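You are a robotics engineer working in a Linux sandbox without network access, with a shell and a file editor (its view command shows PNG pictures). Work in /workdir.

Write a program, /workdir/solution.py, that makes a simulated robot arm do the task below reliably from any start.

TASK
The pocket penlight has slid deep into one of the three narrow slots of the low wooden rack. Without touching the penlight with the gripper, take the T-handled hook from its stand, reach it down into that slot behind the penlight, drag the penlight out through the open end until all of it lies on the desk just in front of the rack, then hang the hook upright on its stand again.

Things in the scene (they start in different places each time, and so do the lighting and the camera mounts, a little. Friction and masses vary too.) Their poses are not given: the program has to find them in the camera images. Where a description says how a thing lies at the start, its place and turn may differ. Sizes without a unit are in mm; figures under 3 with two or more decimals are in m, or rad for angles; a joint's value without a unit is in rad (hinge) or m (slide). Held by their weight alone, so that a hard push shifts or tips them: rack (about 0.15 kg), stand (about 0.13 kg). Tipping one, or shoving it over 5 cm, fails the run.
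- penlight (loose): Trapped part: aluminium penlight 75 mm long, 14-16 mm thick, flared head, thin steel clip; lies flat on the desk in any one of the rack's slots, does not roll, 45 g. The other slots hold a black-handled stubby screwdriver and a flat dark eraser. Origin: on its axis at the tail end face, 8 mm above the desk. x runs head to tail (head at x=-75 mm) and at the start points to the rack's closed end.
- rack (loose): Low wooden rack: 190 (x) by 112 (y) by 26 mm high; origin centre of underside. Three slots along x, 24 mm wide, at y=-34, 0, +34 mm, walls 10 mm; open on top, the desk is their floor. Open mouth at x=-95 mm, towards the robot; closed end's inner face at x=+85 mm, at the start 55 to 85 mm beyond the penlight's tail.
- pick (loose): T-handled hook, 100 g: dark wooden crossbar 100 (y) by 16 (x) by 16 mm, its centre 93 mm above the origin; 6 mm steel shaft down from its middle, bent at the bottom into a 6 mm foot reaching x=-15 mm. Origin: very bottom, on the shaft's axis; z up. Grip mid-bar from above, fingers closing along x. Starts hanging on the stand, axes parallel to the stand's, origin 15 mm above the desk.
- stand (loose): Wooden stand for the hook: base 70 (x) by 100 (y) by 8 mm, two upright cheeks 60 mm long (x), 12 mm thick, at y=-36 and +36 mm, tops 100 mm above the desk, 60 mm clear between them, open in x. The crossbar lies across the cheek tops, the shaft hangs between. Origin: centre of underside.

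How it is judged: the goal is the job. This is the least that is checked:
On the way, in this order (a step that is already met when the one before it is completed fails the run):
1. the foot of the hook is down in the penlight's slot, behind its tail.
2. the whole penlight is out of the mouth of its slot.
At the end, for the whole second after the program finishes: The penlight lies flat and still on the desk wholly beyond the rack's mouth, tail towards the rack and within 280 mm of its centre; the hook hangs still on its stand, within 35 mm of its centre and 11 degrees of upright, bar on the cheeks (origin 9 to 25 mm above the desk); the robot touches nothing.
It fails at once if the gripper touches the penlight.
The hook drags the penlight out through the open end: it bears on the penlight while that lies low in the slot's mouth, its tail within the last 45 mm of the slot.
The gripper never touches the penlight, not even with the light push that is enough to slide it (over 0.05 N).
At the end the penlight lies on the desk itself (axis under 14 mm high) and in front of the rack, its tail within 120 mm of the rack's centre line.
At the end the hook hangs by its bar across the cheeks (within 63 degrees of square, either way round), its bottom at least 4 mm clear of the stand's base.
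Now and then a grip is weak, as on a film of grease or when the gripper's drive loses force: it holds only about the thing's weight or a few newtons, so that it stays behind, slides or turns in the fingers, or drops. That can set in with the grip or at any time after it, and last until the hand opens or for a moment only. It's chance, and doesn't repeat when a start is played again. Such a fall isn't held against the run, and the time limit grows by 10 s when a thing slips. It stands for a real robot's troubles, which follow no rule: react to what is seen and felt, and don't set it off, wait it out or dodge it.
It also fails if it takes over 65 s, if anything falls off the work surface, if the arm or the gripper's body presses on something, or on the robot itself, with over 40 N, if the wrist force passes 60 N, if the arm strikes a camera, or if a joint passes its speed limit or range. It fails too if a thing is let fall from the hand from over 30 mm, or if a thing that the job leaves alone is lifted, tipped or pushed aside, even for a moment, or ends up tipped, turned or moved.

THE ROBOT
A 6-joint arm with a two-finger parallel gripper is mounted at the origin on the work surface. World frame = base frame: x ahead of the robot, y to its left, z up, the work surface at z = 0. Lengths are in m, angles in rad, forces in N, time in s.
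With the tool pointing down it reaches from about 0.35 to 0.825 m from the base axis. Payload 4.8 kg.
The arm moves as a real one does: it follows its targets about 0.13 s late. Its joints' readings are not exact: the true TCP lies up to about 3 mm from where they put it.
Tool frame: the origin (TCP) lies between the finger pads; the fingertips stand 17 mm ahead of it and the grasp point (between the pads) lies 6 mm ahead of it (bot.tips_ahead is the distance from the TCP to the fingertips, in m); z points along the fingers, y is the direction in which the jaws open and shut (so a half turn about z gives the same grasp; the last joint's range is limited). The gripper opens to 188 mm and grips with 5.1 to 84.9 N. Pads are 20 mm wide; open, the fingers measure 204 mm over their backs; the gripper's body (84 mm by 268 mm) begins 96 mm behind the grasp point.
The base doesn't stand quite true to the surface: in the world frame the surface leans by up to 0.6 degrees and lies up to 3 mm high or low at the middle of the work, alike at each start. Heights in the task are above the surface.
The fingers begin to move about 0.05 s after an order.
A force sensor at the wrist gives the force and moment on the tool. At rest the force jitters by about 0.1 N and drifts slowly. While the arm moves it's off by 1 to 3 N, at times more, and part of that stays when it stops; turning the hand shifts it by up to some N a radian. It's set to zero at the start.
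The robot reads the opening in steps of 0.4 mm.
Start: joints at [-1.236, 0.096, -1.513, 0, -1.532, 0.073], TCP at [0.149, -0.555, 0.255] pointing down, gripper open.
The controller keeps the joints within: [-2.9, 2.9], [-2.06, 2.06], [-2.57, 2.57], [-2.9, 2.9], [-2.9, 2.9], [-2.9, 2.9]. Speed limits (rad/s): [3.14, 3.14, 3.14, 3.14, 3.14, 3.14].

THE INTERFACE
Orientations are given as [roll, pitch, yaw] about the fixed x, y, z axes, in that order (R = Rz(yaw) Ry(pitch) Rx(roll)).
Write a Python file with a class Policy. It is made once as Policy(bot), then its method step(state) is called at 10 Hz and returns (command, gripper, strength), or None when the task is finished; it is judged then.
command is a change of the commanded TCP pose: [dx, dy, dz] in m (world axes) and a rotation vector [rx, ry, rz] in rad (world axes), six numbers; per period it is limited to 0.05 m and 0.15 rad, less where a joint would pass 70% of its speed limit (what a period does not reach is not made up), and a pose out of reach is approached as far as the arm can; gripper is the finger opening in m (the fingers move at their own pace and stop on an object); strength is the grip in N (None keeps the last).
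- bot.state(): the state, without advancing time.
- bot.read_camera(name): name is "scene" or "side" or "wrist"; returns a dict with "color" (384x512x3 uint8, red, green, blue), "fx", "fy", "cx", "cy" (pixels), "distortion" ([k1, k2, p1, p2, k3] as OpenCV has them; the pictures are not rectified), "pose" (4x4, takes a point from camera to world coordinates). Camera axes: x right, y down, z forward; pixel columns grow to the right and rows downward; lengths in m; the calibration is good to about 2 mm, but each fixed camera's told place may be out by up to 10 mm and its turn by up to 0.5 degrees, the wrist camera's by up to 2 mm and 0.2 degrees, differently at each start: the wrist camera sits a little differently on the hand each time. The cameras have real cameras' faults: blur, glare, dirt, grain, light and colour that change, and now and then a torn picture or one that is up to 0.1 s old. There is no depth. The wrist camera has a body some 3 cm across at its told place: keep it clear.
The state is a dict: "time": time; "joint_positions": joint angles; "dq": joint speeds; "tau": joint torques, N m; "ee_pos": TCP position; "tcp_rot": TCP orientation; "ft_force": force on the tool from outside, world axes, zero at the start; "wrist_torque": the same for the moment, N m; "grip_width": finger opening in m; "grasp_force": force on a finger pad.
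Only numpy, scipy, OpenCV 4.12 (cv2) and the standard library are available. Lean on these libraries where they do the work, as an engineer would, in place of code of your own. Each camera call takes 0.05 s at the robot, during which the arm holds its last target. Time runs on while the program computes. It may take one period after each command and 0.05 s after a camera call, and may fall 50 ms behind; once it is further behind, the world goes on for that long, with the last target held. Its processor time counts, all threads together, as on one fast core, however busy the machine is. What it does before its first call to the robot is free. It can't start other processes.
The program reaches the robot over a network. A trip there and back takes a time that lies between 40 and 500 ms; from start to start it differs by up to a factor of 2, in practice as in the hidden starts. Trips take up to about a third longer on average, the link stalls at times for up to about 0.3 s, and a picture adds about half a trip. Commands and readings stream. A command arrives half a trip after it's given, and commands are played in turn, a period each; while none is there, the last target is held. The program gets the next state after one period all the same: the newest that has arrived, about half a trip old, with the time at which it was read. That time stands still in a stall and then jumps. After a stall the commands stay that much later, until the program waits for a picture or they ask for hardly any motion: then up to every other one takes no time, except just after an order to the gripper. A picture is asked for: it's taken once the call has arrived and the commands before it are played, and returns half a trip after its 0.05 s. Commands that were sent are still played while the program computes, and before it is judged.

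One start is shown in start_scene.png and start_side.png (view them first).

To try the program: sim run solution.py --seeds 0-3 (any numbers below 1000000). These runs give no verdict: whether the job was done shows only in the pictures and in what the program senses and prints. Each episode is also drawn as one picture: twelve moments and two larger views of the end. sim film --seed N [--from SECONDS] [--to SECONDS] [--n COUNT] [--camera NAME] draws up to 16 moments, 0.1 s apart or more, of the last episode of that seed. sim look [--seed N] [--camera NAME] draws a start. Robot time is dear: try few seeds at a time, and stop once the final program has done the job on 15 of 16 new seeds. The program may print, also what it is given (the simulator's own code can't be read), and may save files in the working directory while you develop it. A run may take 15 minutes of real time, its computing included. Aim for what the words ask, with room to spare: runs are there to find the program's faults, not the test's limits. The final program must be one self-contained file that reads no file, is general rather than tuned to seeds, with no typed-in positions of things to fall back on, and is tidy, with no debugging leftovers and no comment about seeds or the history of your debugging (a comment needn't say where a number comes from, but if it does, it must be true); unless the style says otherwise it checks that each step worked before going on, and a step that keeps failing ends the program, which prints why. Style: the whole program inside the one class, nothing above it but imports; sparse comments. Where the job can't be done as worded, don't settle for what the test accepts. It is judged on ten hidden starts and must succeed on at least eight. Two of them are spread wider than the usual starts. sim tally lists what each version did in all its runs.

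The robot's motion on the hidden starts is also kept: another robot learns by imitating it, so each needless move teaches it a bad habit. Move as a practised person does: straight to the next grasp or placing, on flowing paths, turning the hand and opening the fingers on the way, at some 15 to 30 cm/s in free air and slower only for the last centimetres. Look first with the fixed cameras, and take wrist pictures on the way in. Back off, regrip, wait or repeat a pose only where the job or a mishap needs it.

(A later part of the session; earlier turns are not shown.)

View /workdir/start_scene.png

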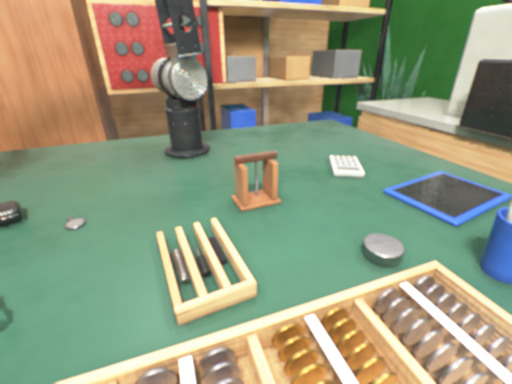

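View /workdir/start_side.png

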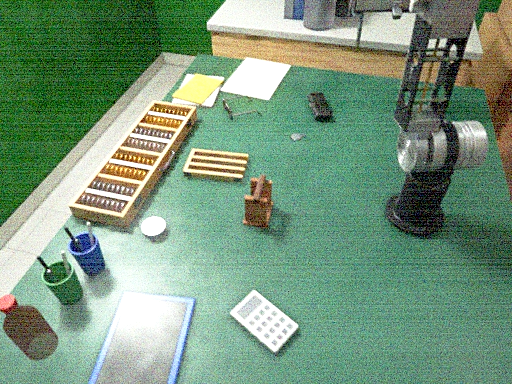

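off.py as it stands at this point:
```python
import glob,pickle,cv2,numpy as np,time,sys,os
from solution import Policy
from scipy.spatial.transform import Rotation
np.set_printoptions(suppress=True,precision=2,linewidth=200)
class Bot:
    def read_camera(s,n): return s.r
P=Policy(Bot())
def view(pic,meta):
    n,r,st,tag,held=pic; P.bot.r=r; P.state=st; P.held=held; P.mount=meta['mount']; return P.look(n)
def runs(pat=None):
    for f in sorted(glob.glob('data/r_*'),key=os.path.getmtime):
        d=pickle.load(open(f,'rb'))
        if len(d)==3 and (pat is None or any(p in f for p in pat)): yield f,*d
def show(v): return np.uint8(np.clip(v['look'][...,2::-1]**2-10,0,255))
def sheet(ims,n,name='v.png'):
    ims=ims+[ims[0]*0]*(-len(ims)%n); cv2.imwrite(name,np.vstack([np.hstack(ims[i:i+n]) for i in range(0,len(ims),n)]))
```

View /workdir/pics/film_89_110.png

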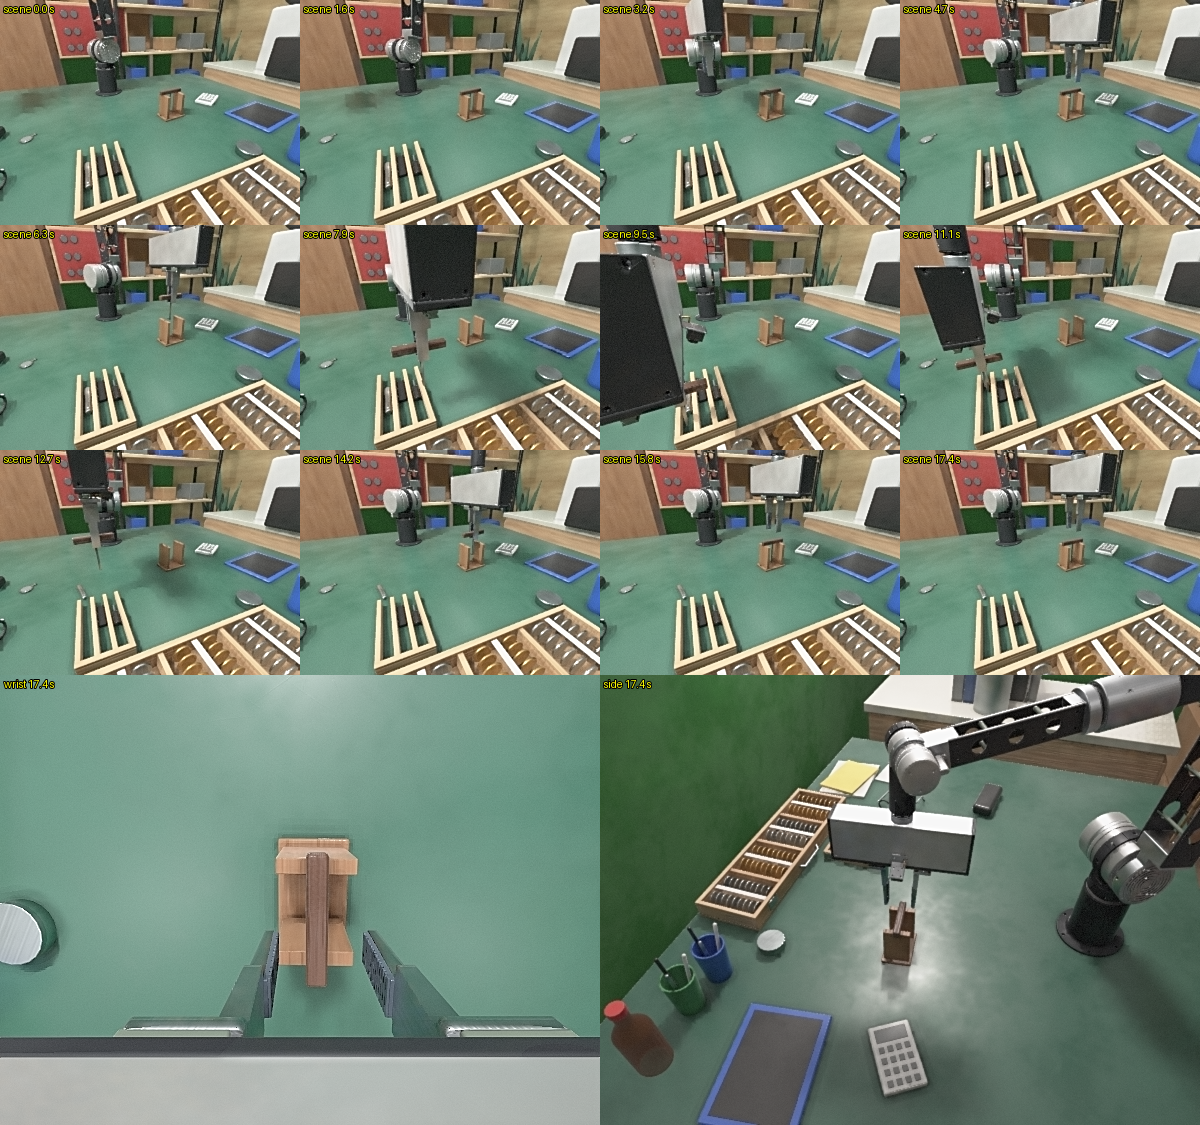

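```bash
cd /workdir && sim run solution.py --seeds 204-209 | grep -v drawn; sim run solution.py --seeds 210-215 | grep -v drawn
python3 - <<'E'
import cv2,glob,numpy as np
A=[];B=[]
for s in range(200,216):
    im=cv2.imread(sorted(glob.glob('/workdir/pics/film_*_%d.png'%s))[-1])
    a=cv2.resize(im[450:675,900:1200],None,fx=1.5,fy=1.5,interpolation=cv2.INTER_CUBIC); cv2.putText(a,str(s),(380,30),0,.8,(0,0,255),2); A.append(a)
    b=im[795:1020,180:460].copy(); cv2.putText(b,str(s),(5,25),0,.8,(0,0,255),2); B.append(b)
cv2.imwrite('/workdir/v.png',np.vstack([np.hstack(A[i:i+4]) for i in range(0,16,4)]))
cv2.imwrite('/workdir/v2.png',np.vstack([np.hstack(B[i:i+4]) for i in range(0,16,4)]))
E
```

View /workdir/v.png

View /workdir/v2.png

```text
seed 204: ran (16.42 s, 0.42 s of it while the program computed)
  peaks (forces smoothed over 0.04 s; joint_speed as a share of its limit): {'wrist_N': 3.92, 'joint_speed': 0.34}
  printed:
    Done: the penlight is out and the hook hangs on its stand.
seed 205: ran (18.04 s, 0.36 s of it while the program computed)
  peaks (forces smoothed over 0.04 s; joint_speed as a share of its limit): {'wrist_N': 6.85, 'joint_speed': 0.31}
  printed:
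    Done: the penlight is out and the hook hangs on its stand.
seed 206: ran (16.7 s, 0.36 s of it while the program computed)
  peaks (forces smoothed over 0.04 s; joint_speed as a share of its limit): {'wrist_N': 3.83, 'joint_speed': 0.27}
  printed:
    Done: the penlight is out and the hook hangs on its stand.
seed 207: ran (15.9 s, 0.37 s of it while the program computed)
  peaks (forces smoothed over 0.04 s; joint_speed as a share of its limit): {'wrist_N': 3.73, 'joint_speed': 0.33}
  printed:
    Done: the penlight is out and the hook hangs on its stand.
seed 208: ran (17.76 s, 0.55 s of it while the program computed)
  peaks (forces smoothed over 0.04 s; joint_speed as a share of its limit): {'wrist_N': 3.6, 'joint_speed': 0.25}
  printed:
    Done: the penlight is out and the hook hangs on its stand.
seed 209: ran (15.81 s, 0.48 s of it while the program computed)
  peaks (forces smoothed over 0.04 s; joint_speed as a share of its limit): {'wrist_N': 5.23, 'joint_speed': 0.22}
  printed:
    Done: the penlight is out and the hook hangs on its stand.
6 run
seed 210: ran (16.68 s, 0.32 s of it while the program computed)
  peaks (forces smoothed over 0.04 s; joint_speed as a share of its limit): {'wrist_N': 3.95, 'joint_speed': 0.29}
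  printed:
    Done: the penlight is out and the hook hangs on its stand.
seed 211: ran (17.89 s, 0.3 s of it while the program computed)
  peaks (forces smoothed over 0.04 s; joint_speed as a share of its limit): {'wrist_N': 6.4, 'joint_speed': 0.3}
  printed:
    Done: the penlight is out and the hook hangs on its stand.
seed 212: ran (20.84 s, 0.53 s of it while the program computed)
  peaks (forces smoothed over 0.04 s; joint_speed as a share of its limit): {'wrist_N': 6.69, 'joint_speed': 0.26}
  printed:
    6.5 s: the hook slipped out of the fingers
    Done: the penlight is out and the hook hangs on its stand.
seed 213: ran (17.97 s, 0.33 s of it while the program computed)
  peaks (forces smoothed over 0.04 s; joint_speed as a share of its limit): {'wrist_N': 5.71, 'joint_speed': 0.32}
  printed:
    Done: the penlight is out and the hook hangs on its stand.
seed 214: ran (17.2 s, 0.24 s of it while the program computed)
  peaks (forces smoothed over 0.04 s; joint_speed as a share of its limit): {'wrist_N': 3.8, 'joint_speed': 0.34}
  printed:
    Done: the penlight is out and the hook hangs on its stand.
seed 215: ran (17.03 s, 0.44 s of it while the program computed)
  peaks (forces smoothed over 0.04 s; joint_speed as a share of its limit): {'wrist_N': 3.86, 'joint_speed': 0.26}
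  printed:
    Done: the penlight is out and the hook hangs on its stand.
6 run
```

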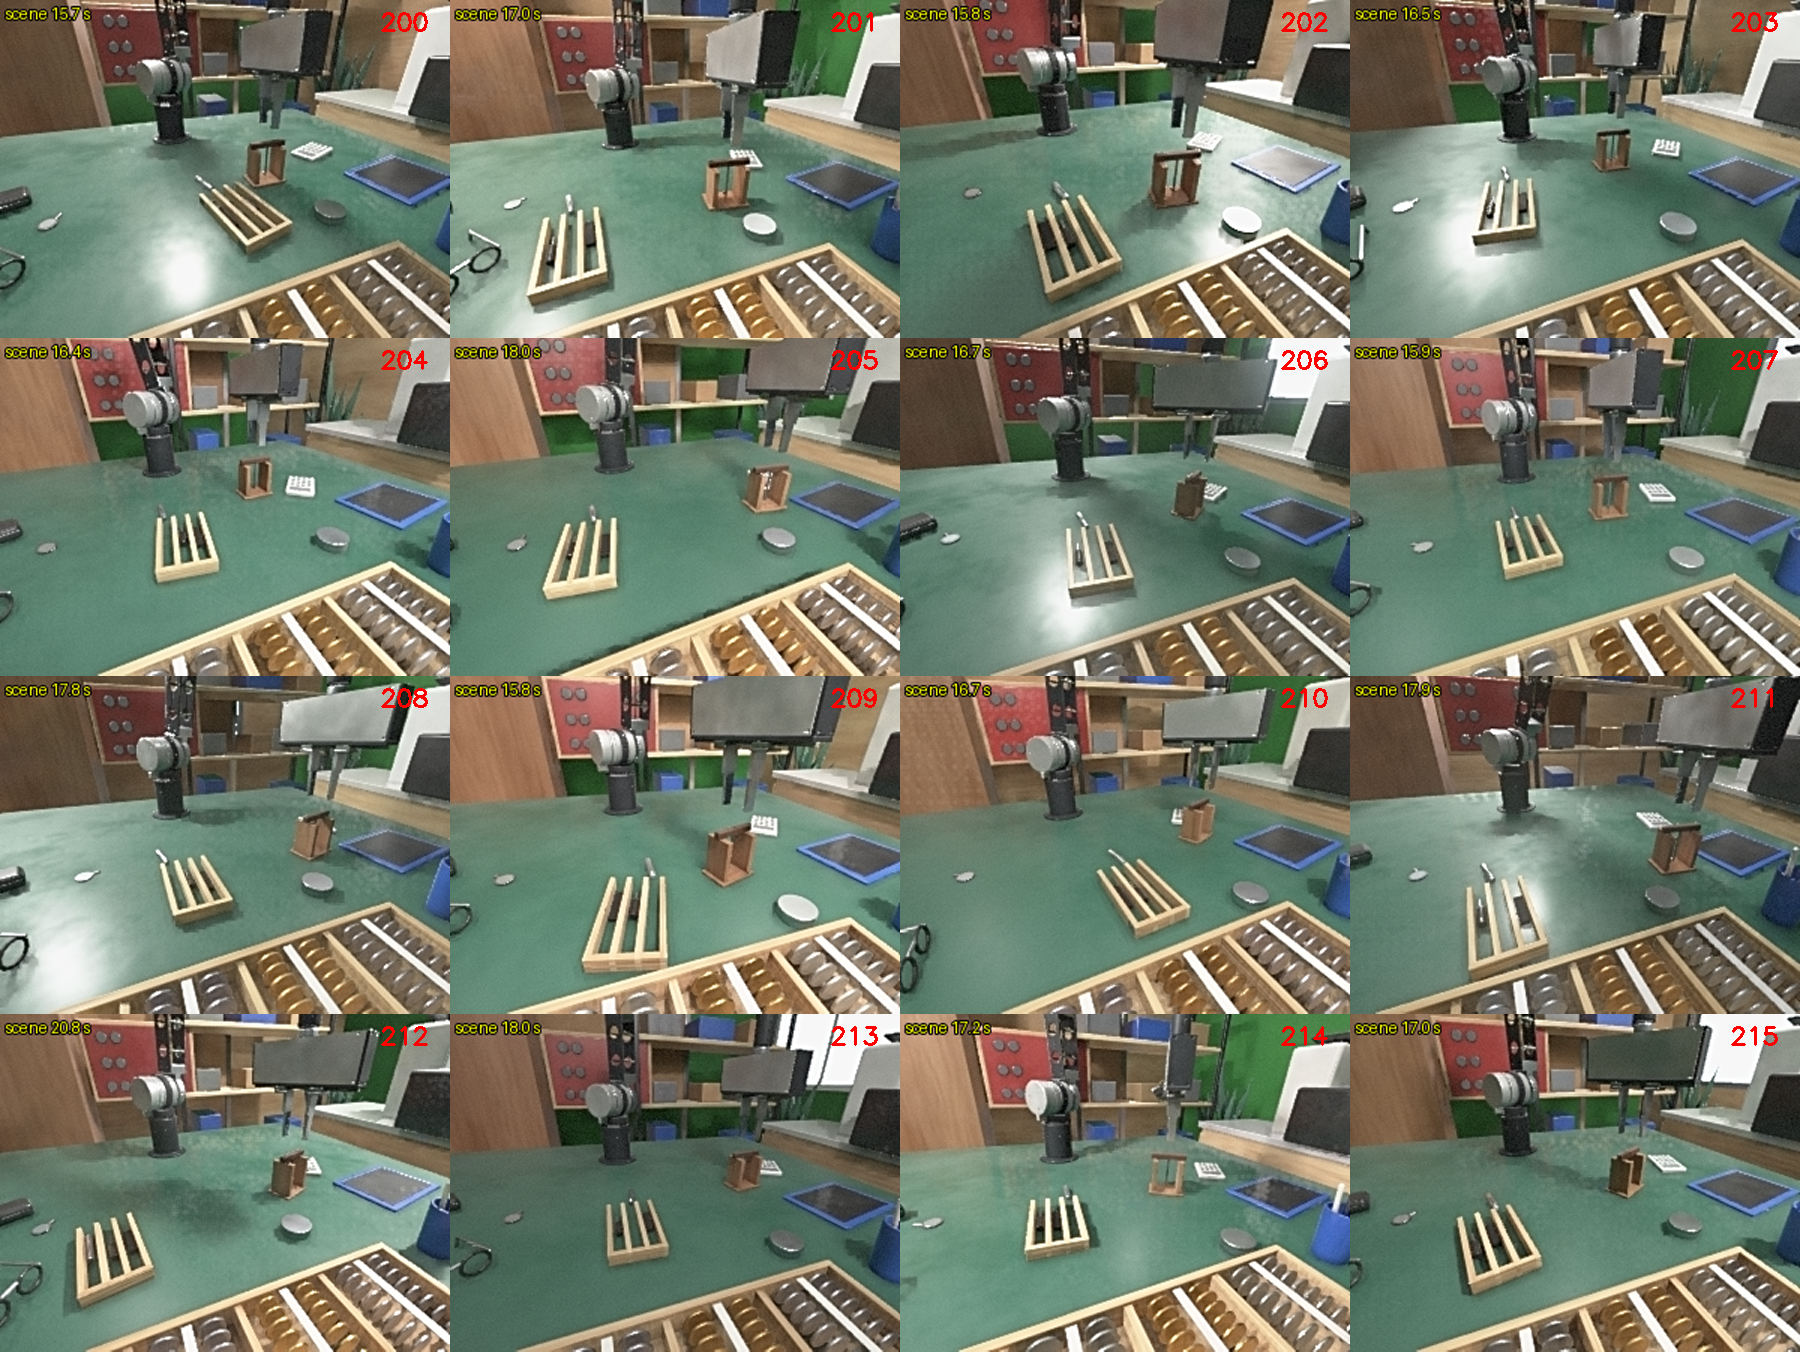

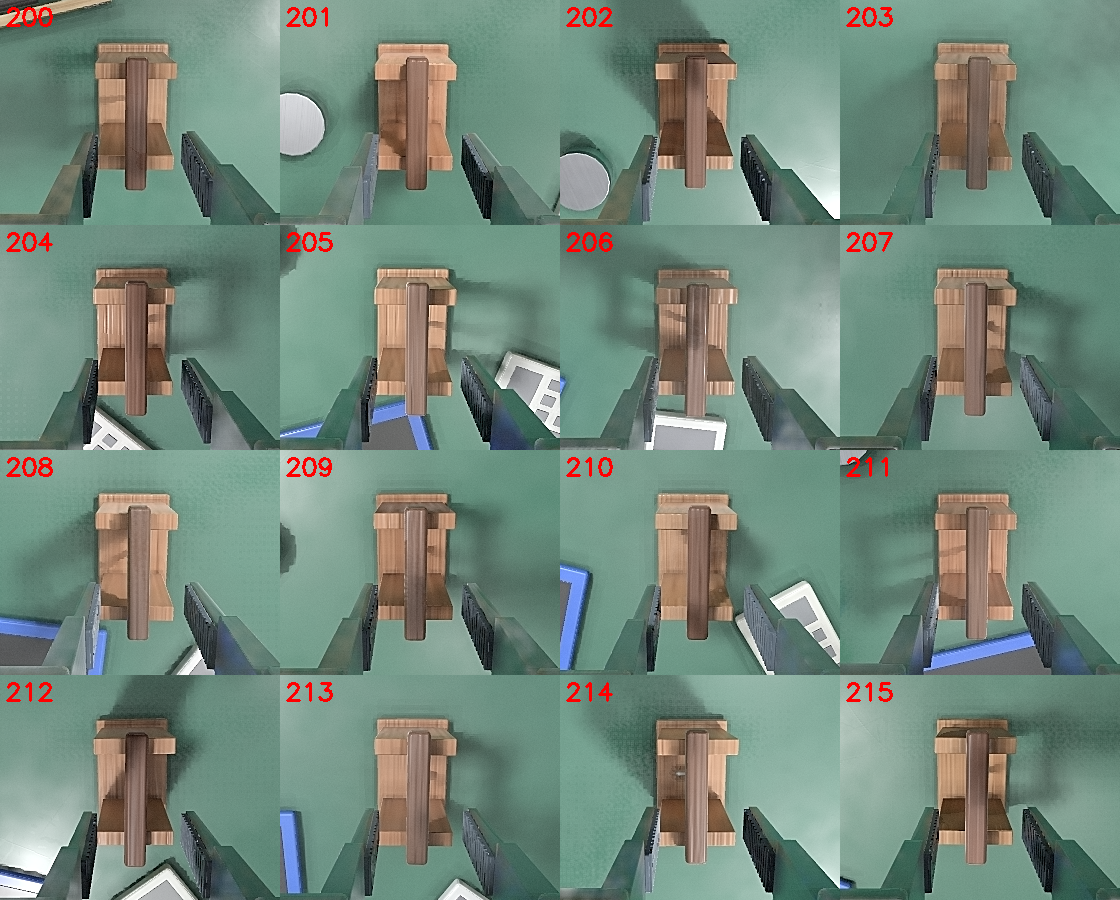

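```bash
cd /workdir && cp $(ls pics/film_*_212.png | tail -1) v.png; sim film --seed 212 --from 5.5 --to 17 --n 16 --camera wrist
```

View /workdir/v.png

```text
picture: /workdir/pics/part_2_212.png
```

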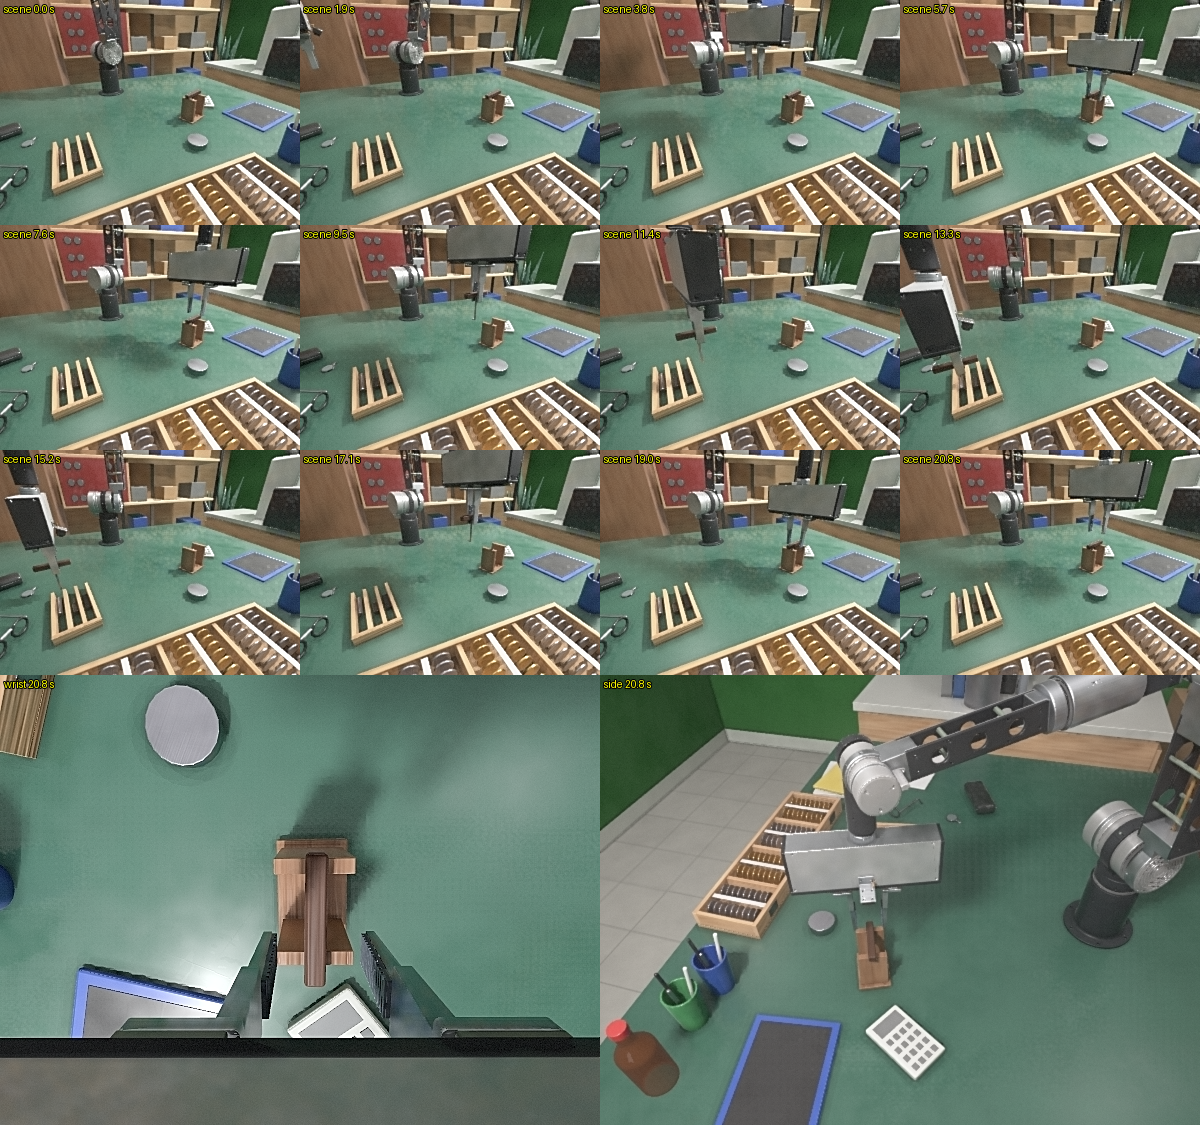

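View /workdir/pics/part_2_212.png

```bash
cd /workdir && sim film --seed 212 --from 11 --to 15.6 --n 16 --camera scene
```

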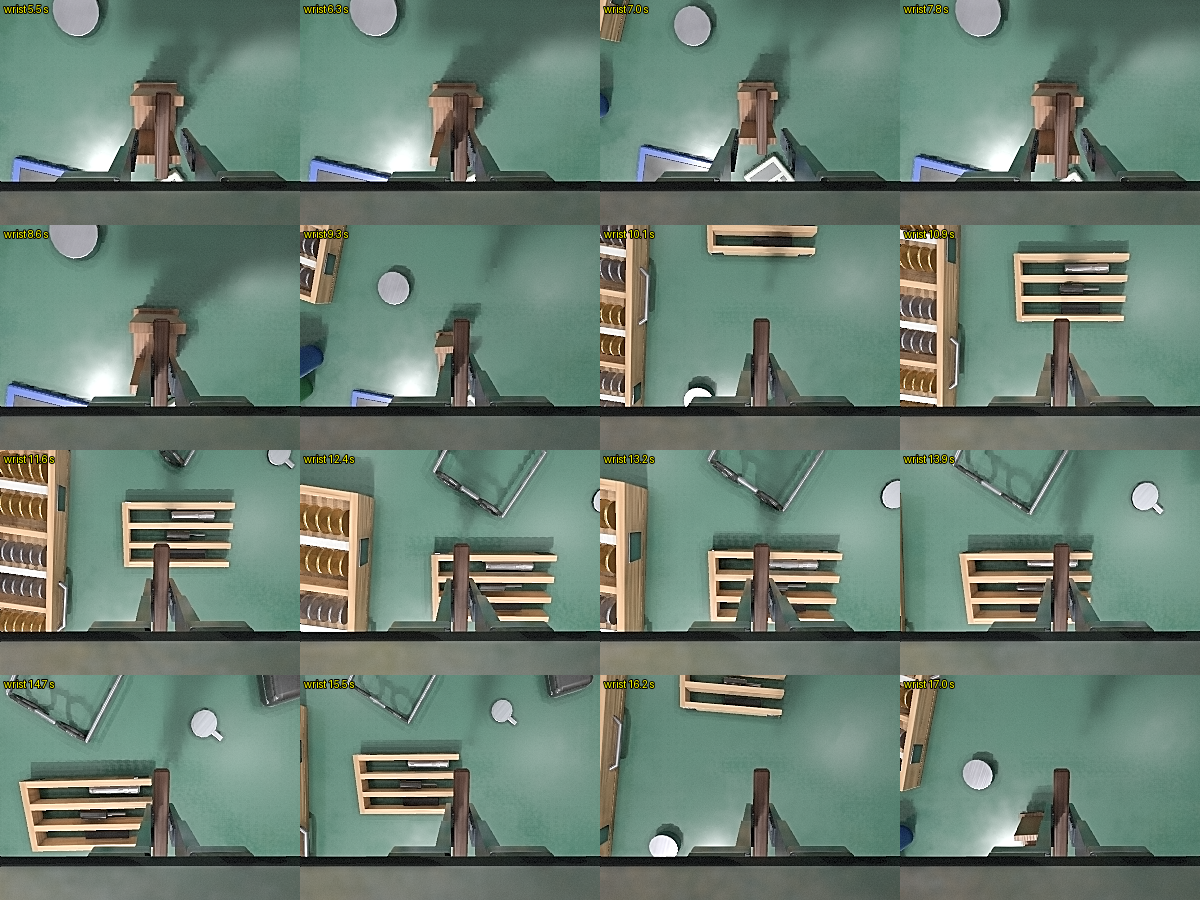

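```text
picture: /workdir/pics/part_3_212.png
```

View /workdir/pics/part_3_212.png

```bash
cd /workdir && cat solution.py wrap.py > dev.py && cat >> dev.py <<'E'
_P2 = Policy
class Policy(_P2):
    def check_grip(s, a, b):
        h=s.held.copy(); super().check_grip(a,b); d=np.linalg.inv(h)@s.held
        s.note('grip change', d[:3,3]*1000, d[2,1], 'held', s.held[:3,3]*1000)
    def find_head(s,*a):
        r=super().find_head(*a); s.note('head',r[0],r[1]*1000,r[2]); return r
    def slot_shine(s,v):
        r=super().slot_shine(v); s.note('shine',r,s.shine); return r
E
sim run dev.py --seeds 212
```

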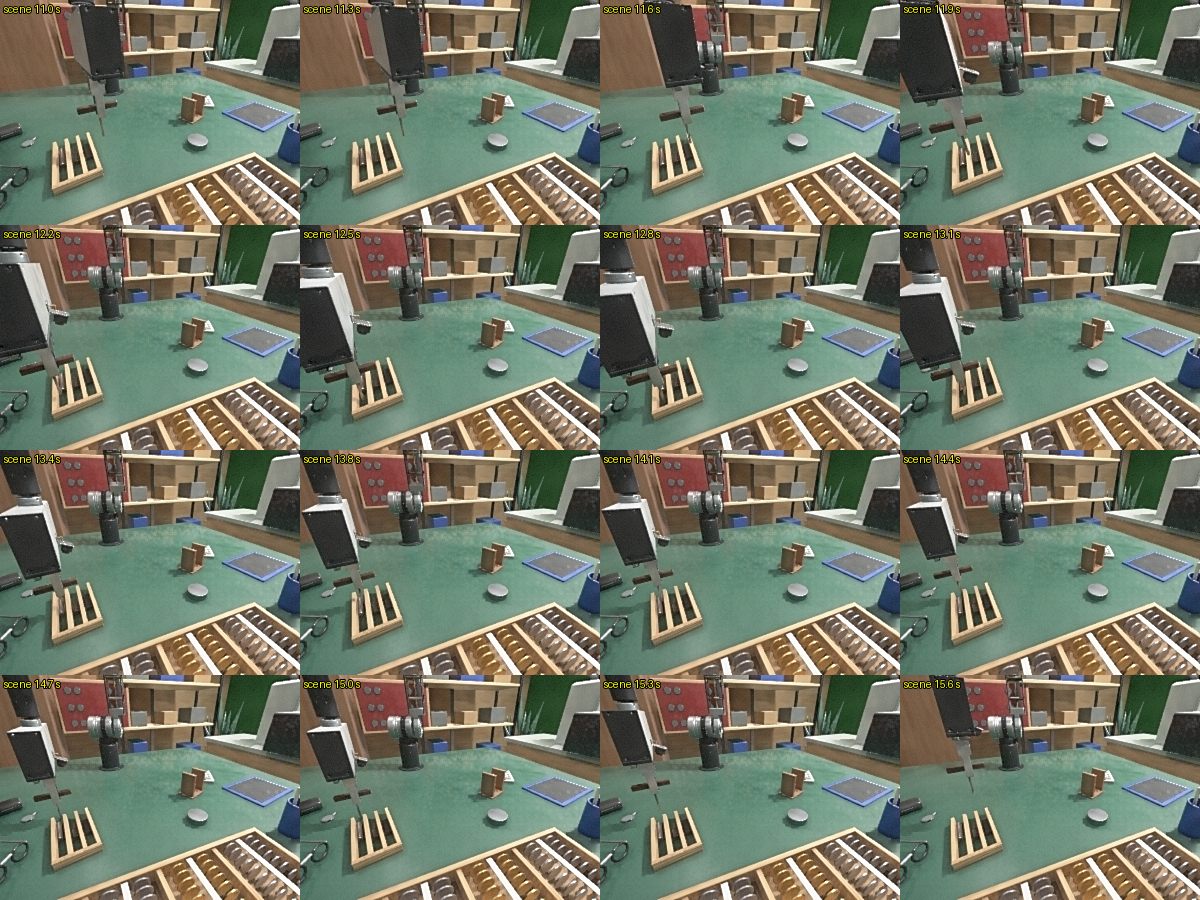

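```text
seed 212: ran (18.43 s, 0.64 s of it while the program computed)
  peaks (forces smoothed over 0.04 s; joint_speed as a share of its limit): {'wrist_N': 3.91, 'joint_speed': 0.26}
  printed:
    data/r_675921884.pkl
      8.3 grip change [ 0.   -0.75  0.  ] 0.0 held [ 1.26  0.   -6.54]
      11.2 head False [-101.03  -13.48    0.  ] -0.3
      12.1 grip change [ 0.   -0.25  0.  ] 0.0 held [ 1.51  0.   -6.54]
      12.1 head False [-130.5   -19.07    0.  ] 0.1
      12.1 shine 0.21 9.14
    Done: the penlight is out and the hook hangs on its stand.
seed 212 drawn, picture: /workdir/pics/film_106_212.png
1 run
```

```bash
cd /workdir && cat > t37.py <<'E'
from off import *
for f,log,pics,meta in runs(['675921884']):
    ims=[cv2.resize(show(view(p,meta)),None,fx=1.2,fy=1.2) for p in pics if p[3] in('reach_into_slot','drag_penlight')]
    sheet(ims,3); print(meta['slot'],meta['rack'])
    for s,t,R,ph in log:
        if 8<s['time']<12.5: print('%.1f'%s['time'],np.array(s['ee_pos'])*1000,t*1000,np.array(s['ft_force']),ph)
E
python3 t37.py; sim film --seed 212 --from 8 --to 12.6 --n 16 --camera scene
```

View /workdir/v.png

View /workdir/pics/part_4_212.png

```text
picture: /workdir/pics/part_4_212.png
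Traceback (most recent call last):
  File "/workdir/t37.py", line 3, in <module>
    ims=[cv2.resize(show(view(p,meta)),None,fx=1.2,fy=1.2) for p in pics if p[3] in('reach_into_slot','drag_penlight')]
                         ~~~~^^^^^^^^
  File "/workdir/off.py", line 9, in view
    n,r,st,tag,held=pic; P.bot.r=r; P.state=st; P.held=held; P.mount=meta['mount']; return P.look(n)
                                                                                           ~~~~~~^^^
  File "/workdir/solution.py", line 518, in look
    hand = pose @ np.linalg.inv(self.mount) if camera == "wrist" else self.target
                                                                      ^^^^^^^^^^^
AttributeError: 'Policy' object has no attribute 'target'
```

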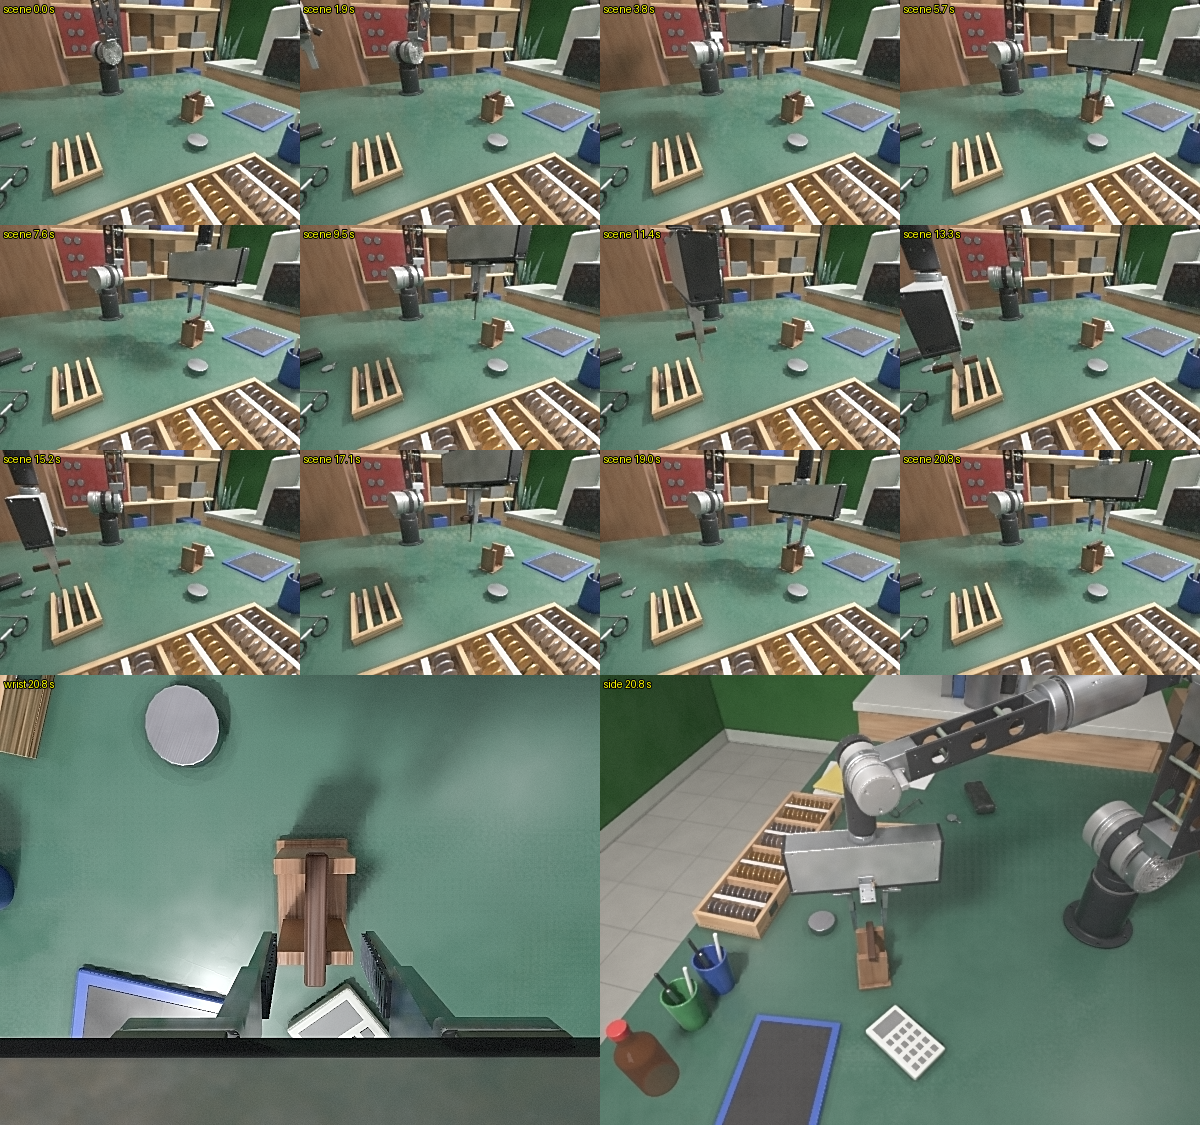

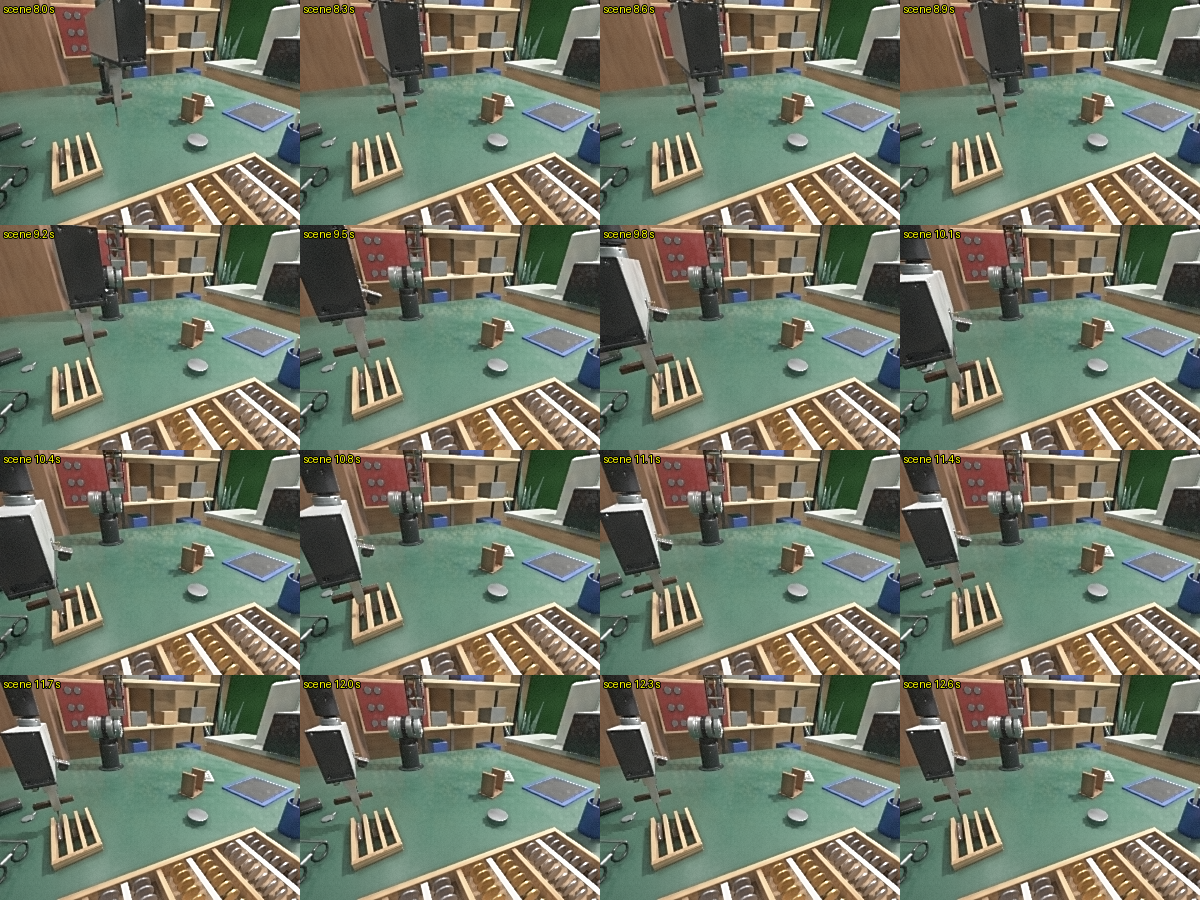

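```bash
cd /workdir && cat > t37.py <<'E'
from off import *
for f,log,pics,meta in runs(['675921884']):
    P.state=log[0][0]; P.target=P.hand(); ims=[]
    for p in pics:
        if p[3] in('reach_into_slot','drag_penlight'):
            v=view(p,meta); im=np.ascontiguousarray(cv2.resize(show(v),None,fx=1.3,fy=1.3))
            for q in P.visible_edges(v,P.RACK,meta['rack'])[0]: cv2.circle(im,tuple(np.int32(q*1.3)),0,(0,0,255),-1)
            ims.append(im)
            if p[0]=='wrist': print(p[3],np.array(P.rank_slots(v,meta['rack']))*[1,1000,1000,1000])
    sheet(ims,3); print(meta['slot'],meta['rack'])
    for s,t,R,ph in log:
        if 8<s['time']<12.5: print('%.1f'%s['time'],np.array(s['ee_pos'])*1000,t*1000,np.array(s['ft_force']),ph)
E
python3 t37.py
```

View /workdir/v.png

```text
reach_into_slot [[  9.14 -34.    11.   -34.74]
 [  1.55   0.    18.    -1.18]
 [  0.63  34.    14.    29.99]]
drag_penlight [[  6.03 -34.     5.   -36.83]
 [  1.7    0.    19.     1.66]
 [ -0.84  34.    -7.    36.73]]
drag_penlight [[  6.68 -34.     4.   -39.16]
 [  0.34   0.    19.    -0.57]
 [ -2.2   34.   -10.    34.  ]]
-0.034 [[ 0.99 -0.14  0.    0.57]
 [ 0.14  0.99  0.   -0.18]
 [ 0.    0.    1.   -0.  ]
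 [ 0.    0.    0.    1.  ]]
8.1 [573.98 -61.75 165.27] [586.67 -96.82 156.46] [ 0.55 -0.53 -1.76] reach_into_slot/move
8.2 [578.92 -84.32 161.1 ] [586.67 -96.82 156.46] [-0.49 -5.24 -1.06] reach_into_slot/wait
8.3 [583.33 -93.57 158.3 ] [ 588.11 -100.17  156.36] [ 0.22 -0.88 -1.94] reach_into_slot/lower
8.8 [587.   -96.97 156.21] [ 592.43 -110.2   156.06] [-0.01  0.12 -1.19] reach_into_slot/lower
8.9 [586.69 -96.91 156.21] [ 599.43 -126.44  155.56] [-0.2   0.48 -1.19] reach_into_slot/lower
9.0 [588.57 -97.72 156.02] [ 606.98 -143.97  155.03] [ 0.05 -0.35 -0.92] reach_into_slot/lower
9.1 [ 594.   -106.64  155.77] [ 614.54 -161.49  154.5 ] [ 0.08  0.53 -0.91] reach_into_slot/lower
9.2 [ 601.34 -123.32  155.14] [ 622.09 -179.01  153.81] [ 0.87  0.93 -2.39] reach_into_slot/lower
9.3 [ 608.54 -141.81  154.53] [ 629.1  -195.28  148.14] [ 0.09 -1.09 -0.81] reach_into_slot/lower
9.4 [ 615.95 -159.7   153.86] [ 633.23 -204.88  134.62] [-0.52  0.1   0.1 ] reach_into_slot/lower
9.5 [ 623.58 -177.18  152.05] [ 634.24 -207.21  120.76] [ 0.12 -1.21  0.64] reach_into_slot/lower
9.6 [ 630.02 -193.47  145.3 ] [ 634.27 -207.28  113.28] [-0.03  1.26  0.34] reach_into_slot/lower
9.7 [ 632.46 -207.5   132.89] [ 634.27 -207.28  107.07] [-1.36 -4.34 -0.44] reach_into_slot/lower
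9.8 [ 634.1  -208.22  123.42] [ 634.27 -207.28  100.87] [-0.15 -0.71 -0.92] reach_into_slot/lower
9.9 [ 635.68 -208.62  115.39] [ 634.27 -207.28   94.66] [ 0.04 -0.04 -1.12] reach_into_slot/lower
10.0 [ 635.03 -208.46  108.11] [ 634.27 -207.28   91.1 ] [-0.51  0.36 -1.67] reach_into_slot/lower
10.1 [ 634.18 -208.26  101.28] [ 634.27 -207.28   91.1 ] [-0.41  0.35 -1.16] reach_into_slot/lower
10.2 [ 633.45 -208.05   95.25] [ 634.27 -207.28   91.1 ] [-0.43 -0.38 -1.3 ] reach_into_slot/lower
10.3 [ 633.38 -207.94   91.87] [ 630.37 -207.84   91.1 ] [-0.24 -0.02 -1.35] drag_penlight/move
10.4 [ 633.93 -207.55   91.24] [ 618.9  -209.51   91.1 ] [ 0.09  0.09 -0.67] drag_penlight/move
10.5 [ 633.63 -207.26   90.05] [ 605.15 -211.5    91.1 ] [ 0.56 -0.34  0.08] drag_penlight/move
10.6 [ 630.67 -206.62   86.51] [ 591.41 -213.49   91.1 ] [ 1.13 -0.06 -1.88] drag_penlight/move
10.7 [ 620.69 -205.33   87.66] [ 577.66 -215.49   91.1 ] [ 0.11  0.   -0.98] drag_penlight/move
10.8 [ 608.84 -204.95   88.41] [ 563.92 -217.48   91.1 ] [ 0.24  0.16 -0.73] drag_penlight/move
10.9 [ 595.51 -206.73   88.69] [ 550.17 -219.48   91.1 ] [ 0.43 -0.4  -1.27] drag_penlight/move
11.0 [ 581.5  -209.17   88.81] [ 538.71 -221.14   91.1 ] [ 0.54 -0.13 -1.52] drag_penlight/move
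11.1 [ 567.28 -211.12   88.96] [ 534.81 -221.71   91.1 ] [-0.29  0.28 -1.35] drag_penlight/move
11.2 [ 552.69 -212.79   89.14] [ 530.9  -222.27   91.1 ] [ 0.7  -0.43 -1.02] drag_penlight/move
11.5 [ 536.06 -218.24   90.19] [ 521.34 -223.66   91.1 ] [-0.08  0.18 -1.4 ] drag_penlight/move
11.6 [ 534.41 -219.6    90.37] [ 511.52 -225.09   91.1 ] [ 0.28  0.09 -0.93] drag_penlight/move
11.7 [ 530.18 -220.85   90.45] [ 501.69 -226.51   91.1 ] [ 0.77  0.61 -1.76] drag_penlight/move
11.8 [ 522.49 -222.72   90.71] [ 491.86 -227.94   91.1 ] [-0.34  0.35 -1.06] drag_penlight/move
11.9 [ 511.24 -224.44   90.88] [ 482.3  -229.32   91.1 ] [-0.03 -0.2  -1.15] drag_penlight/move
12.0 [ 500.85 -225.85   90.97] [ 478.4  -229.89   91.1 ] [-0.43 -0.07 -1.35] drag_penlight/move
12.1 [ 491.25 -227.35   90.99] [ 478.65 -229.85   94.98] [-0.03 -0.14 -1.45] hang_hook/lower
```

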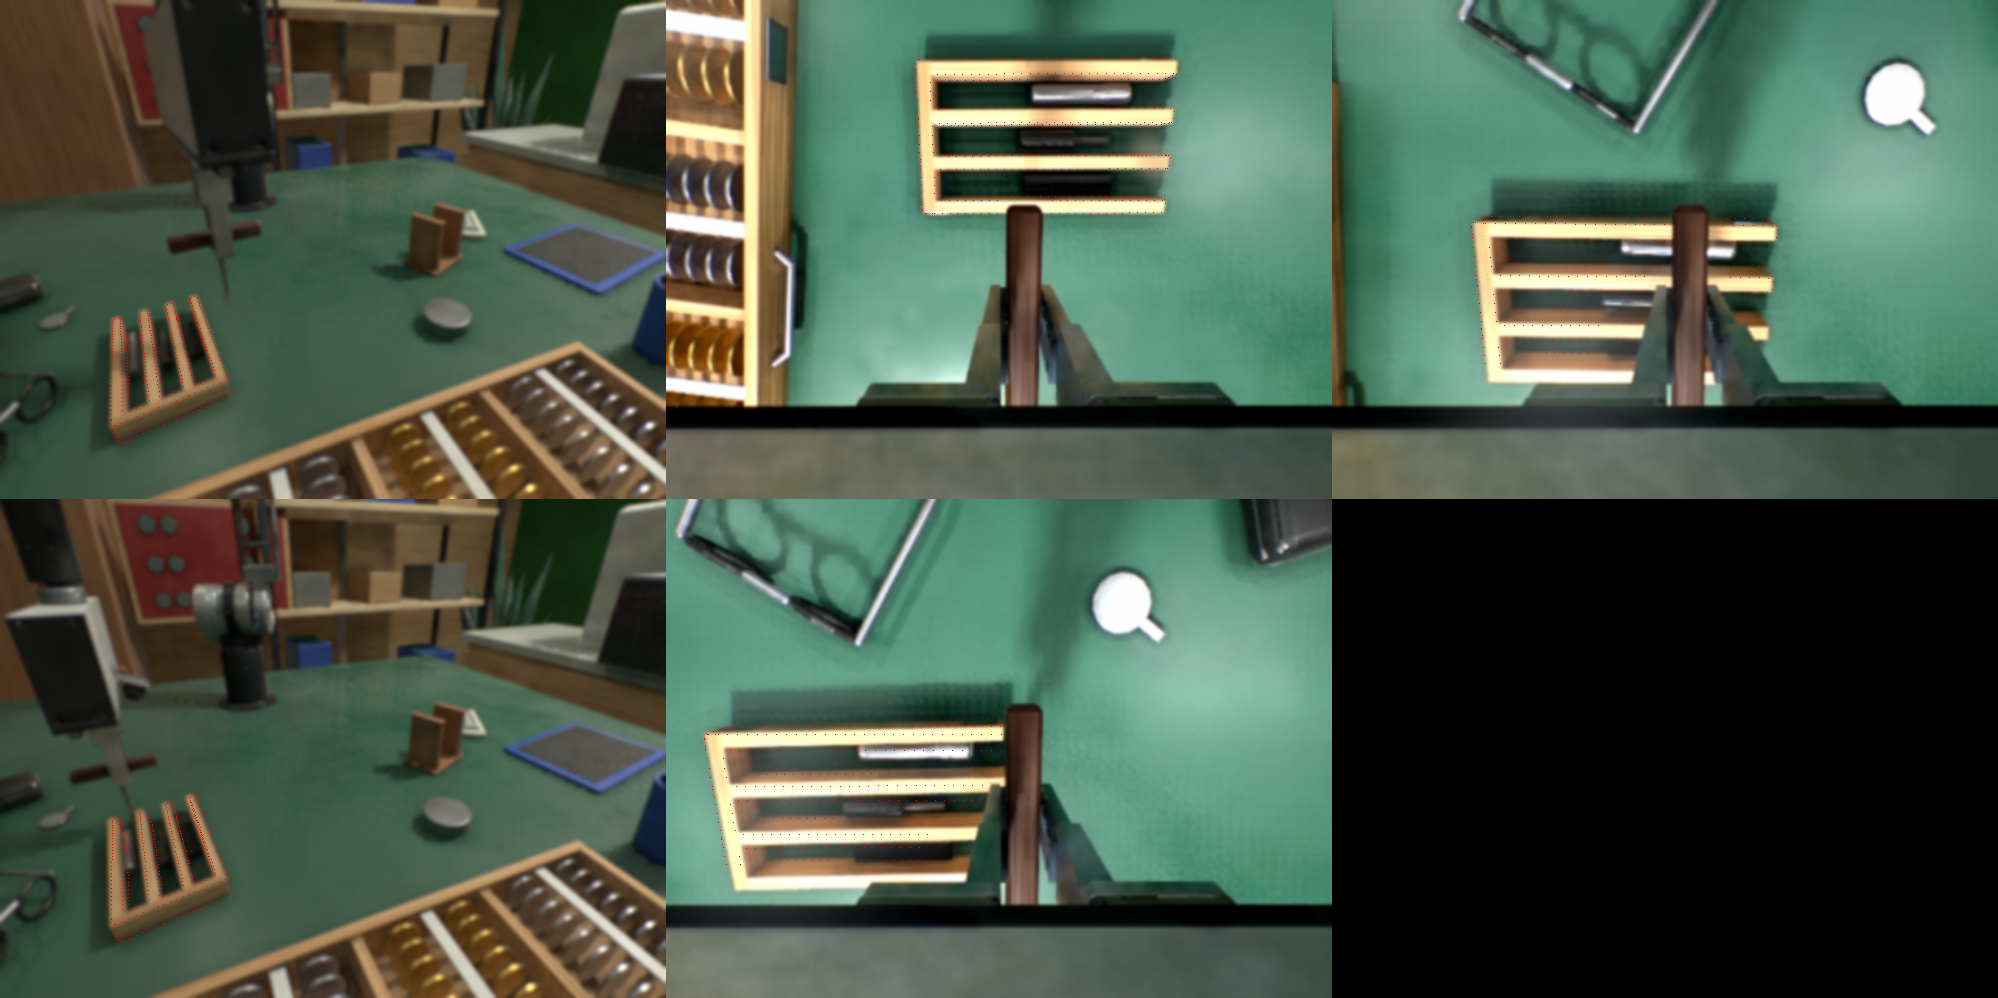

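```bash
cd /workdir && cat > t38.py <<'E'
from off import *
for f,log,pics,meta in runs():
    idx=[i for i,l in enumerate(log) if 'drag_penlight' in l[3]]
    if len(idx)<10: continue
    idx=[i for i in idx if i<idx[0]+24]
    T=np.linalg.inv(meta['rack']); lane=P.apply(T,log[idx[0]][1])[1]
    A=np.array([P.apply(T,np.array(log[i][0]['ee_pos'])) for i in idx]); C=np.array([P.apply(T,log[i][1]) for i in idx])
    az=np.arctan2(meta['rack'][1,3]+meta['slot'],meta['rack'][0,3]); rel=P.yaw(meta['rack'])-az
    xs=np.array([.05,.04,.03,.02,.01,0,-.02,-.04])
    o=np.argsort(A[:,0]); dev=np.interp(xs,A[o,0],A[o,1]-lane)*1000; dz=np.interp(xs,A[o,0],A[o,2]-C[0,2])*1000
    w=[p for p in pics if p[3]=='drag_penlight' and p[0]=='wrist'][:2]; sh=[]
    for p in w:
        s,r=P.fit(view(p,meta),P.RACK,meta['rack'],[.01,.01,.0003,0,0,.05],[.009,.009,0,0,0,.03],P.PALE_WOOD); sh+=[(T@r@P.frame(-.06))[1,3]*1000]
    print(f[-10:-4],'rel %5.2f x0 %3.0f'%(rel,C[0,0]*1000),'dev',np.round(dev,1),'dz min %.1f'%dz.min(),'rack dy',np.round(sh,1))
E
python3 t38.py
```

```text
263210 rel  0.05 x0  53 dev [0.1 0.3 0.5 0.5 0.6 0.6 0.6 0.6] dz min -3.3 rack dy [0.4 0.4]
261079 rel  0.20 x0  48 dev [1.1 0.7 0.6 0.6 0.6 0.6 0.6 0.8] dz min -3.5 rack dy [-0.9 -1.4]
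260442 rel  0.07 x0  48 dev [-7.6 -7.5 -7.3 -6.9 -6.3 -3.6  1.4  1.9] dz min -6.1 rack dy [ 0.2 -0. ]
261593 rel -0.23 x0  61 dev [-1.2 -0.3 -0.1  0.   0.1  0.1  0.2  1.4] dz min -3.6 rack dy [-0.6 -0.9]
682655 rel -0.14 x0  61 dev [-7.6 -7.6 -7.3 -6.2 -4.2 -2.4  0.2  0.3] dz min -5.8 rack dy [-1.6 -1.6]
046055 rel -0.11 x0  59 dev [-0.6 -0.3 -0.1  0.   0.1  0.1  0.1  1.1] dz min -3.1 rack dy [-0.2 -0.2]
858954 rel -0.10 x0  51 dev [-0.   0.1  0.4  0.5  0.6  0.6  0.6  1.2] dz min -3.9 rack dy [0. 0.]
540789 rel -0.02 x0  54 dev [-0.4 -0.   0.2  0.3  0.3  0.4  0.5  0.6] dz min -2.9 rack dy [ 0.  -0.1]
598888 rel -0.23 x0  61 dev [-0.7  0.5  0.6  0.7  0.8  0.8  0.8  2.7] dz min -3.4 rack dy [-0.5 -0.8]
598567 rel  0.18 x0  49 dev [-0.1  1.   2.   2.9  3.8  4.1  4.1  3.1] dz min -4.0 rack dy [-0.1 -0.2]
598575 rel -0.13 x0  58 dev [-0.   0.2  0.4  0.4  0.5  0.5  0.5  1.5] dz min -3.5 rack dy [-0.3 -0.5]
598572 rel  0.07 x0  47 dev [-0.3 -0.1  0.2  0.3  0.3  0.4  0.4  0.5] dz min -3.9 rack dy [0.5 0.7]
047680 rel -0.05 x0  48 dev [0.3 0.3 0.3 0.4 0.5 0.5 0.5 0.7] dz min -4.1 rack dy [-0.8 -0.8]
555774 rel -0.13 x0  56 dev [-0.8 -0.8 -0.4 -0.3 -0.2 -0.2 -0.1  0.8] dz min -3.4 rack dy [-0.  -0.3]
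044966 rel  0.04 x0  50 dev [0.2 0.4 0.5 0.5 0.6 0.6 0.6 0.7] dz min -4.2 rack dy [-0.5 -0.6]
262993 rel  0.11 x0  51 dev [-0.1  0.2  0.4  0.8  1.2  1.4  1.9  2.2] dz min -3.2 rack dy [-0.1 -0.2]
792564 rel -0.24 x0  55 dev [-0.1 -0.2  0.4  0.5  0.6  0.6  0.6  2.4] dz min -3.4 rack dy [0.6 0.4]
172722 rel -0.21 x0  48 dev [0.3 0.5 0.6 0.7 0.8 0.9 0.9 2.5] dz min -3.0 rack dy [-0.  -0.3]
669705 rel  0.27 x0  47 dev [-0.4  1.9  3.2  4.   4.2  4.1  4.1  2.9] dz min -4.3 rack dy [-0.1 -0.3]
061374 rel  0.02 x0  59 dev [0.5 0.6 0.7 0.7 0.7 0.7 0.7 0.7] dz min -3.1 rack dy [-0.3 -0.2]
927215 rel -0.08 x0  47 dev [0.1 0.4 0.5 0.6 0.6 0.7 0.7 0.9] dz min -3.7 rack dy [-1.  -1.1]
655499 rel -0.11 x0  59 dev [-0.4 -0.   0.1  0.2  0.2  0.2  0.2  1.2] dz min -4.1 rack dy [-0.2 -0.5]
508040 rel -0.20 x0  66 dev [0.3 0.5 0.6 0.7 0.7 0.7 0.7 2.7] dz min -3.2 rack dy [-0.3 -0.4]
765282 rel  0.30 x0  50 dev [0.8 2.3 3.  3.3 3.4 3.4 3.3 2.4] dz min -2.1 rack dy [-0.9 -1. ]
455173 rel  0.07 x0  63 dev [0.6 0.7 0.7 0.7 0.8 0.8 0.8 0.7] dz min -2.6 rack dy [-7.9 -6.9]
963160 rel -0.12 x0  54 dev [0.1 0.  0.3 0.3 0.4 0.4 0.4 0.9] dz min -4.1 rack dy [-0.3 -0.2]
101724 rel  0.25 x0  57 dev [1.6 3.  3.8 4.  4.  4.  3.9 3. ] dz min -4.2 rack dy [-0.4 -0.3]
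443603 rel -0.09 x0  59 dev [0.8 0.9 0.9 1.  1.  1.  1.  1.6] dz min -2.9 rack dy [-0.   0.3]
998663 rel  0.36 x0  49 dev [0.5 3.1 4.5 5.3 5.6 5.5 5.4 3.9] dz min -4.0 rack dy [-0.7 -0.5]
459051 rel  0.09 x0  59 dev [0.5 0.7 0.9 1.1 1.3 1.6 2.  2.4] dz min -4.3 rack dy [-0.7 -0.8]
684810 rel -0.12 x0  57 dev [-0.5 -1.9 -2.6 -2.8 -2.8 -2.7 -2.6 -1.2] dz min -3.3 rack dy [-0.2  0. ]
685610 rel  0.42 x0  61 dev [3.2 4.7 5.5 5.4 5.2 5.2 5.3 3.3] dz min -3.9 rack dy [-0.   0.2]
891194 rel -0.20 x0  53 dev [-0.5 -2.5 -3.9 -4.5 -4.5 -4.4 -4.2 -2.5] dz min -4.8 rack dy [-0.5 -0.4]
768129 rel  0.27 x0  47 dev [-0.3  2.   2.9  3.4  3.4  3.4  3.3  2.3] dz min -3.0 rack dy [-0.3 -0.2]
789507 rel  0.19 x0  48 dev [0.2 1.4 2.6 3.6 4.1 4.1 4.1 3.2] dz min -4.4 rack dy [-0.4 -0.4]
770740 rel  0.33 x0  53 dev [1.5 3.2 4.1 4.3 4.2 4.2 4.  2.9] dz min -4.2 rack dy [-0.4 -0.2]
921884 rel  0.50 x0  52 dev [1.7 4.3 6.  6.1 5.9 5.7 6.1 3.8] dz min -4.4 rack dy [-0.7 -5.2]
```

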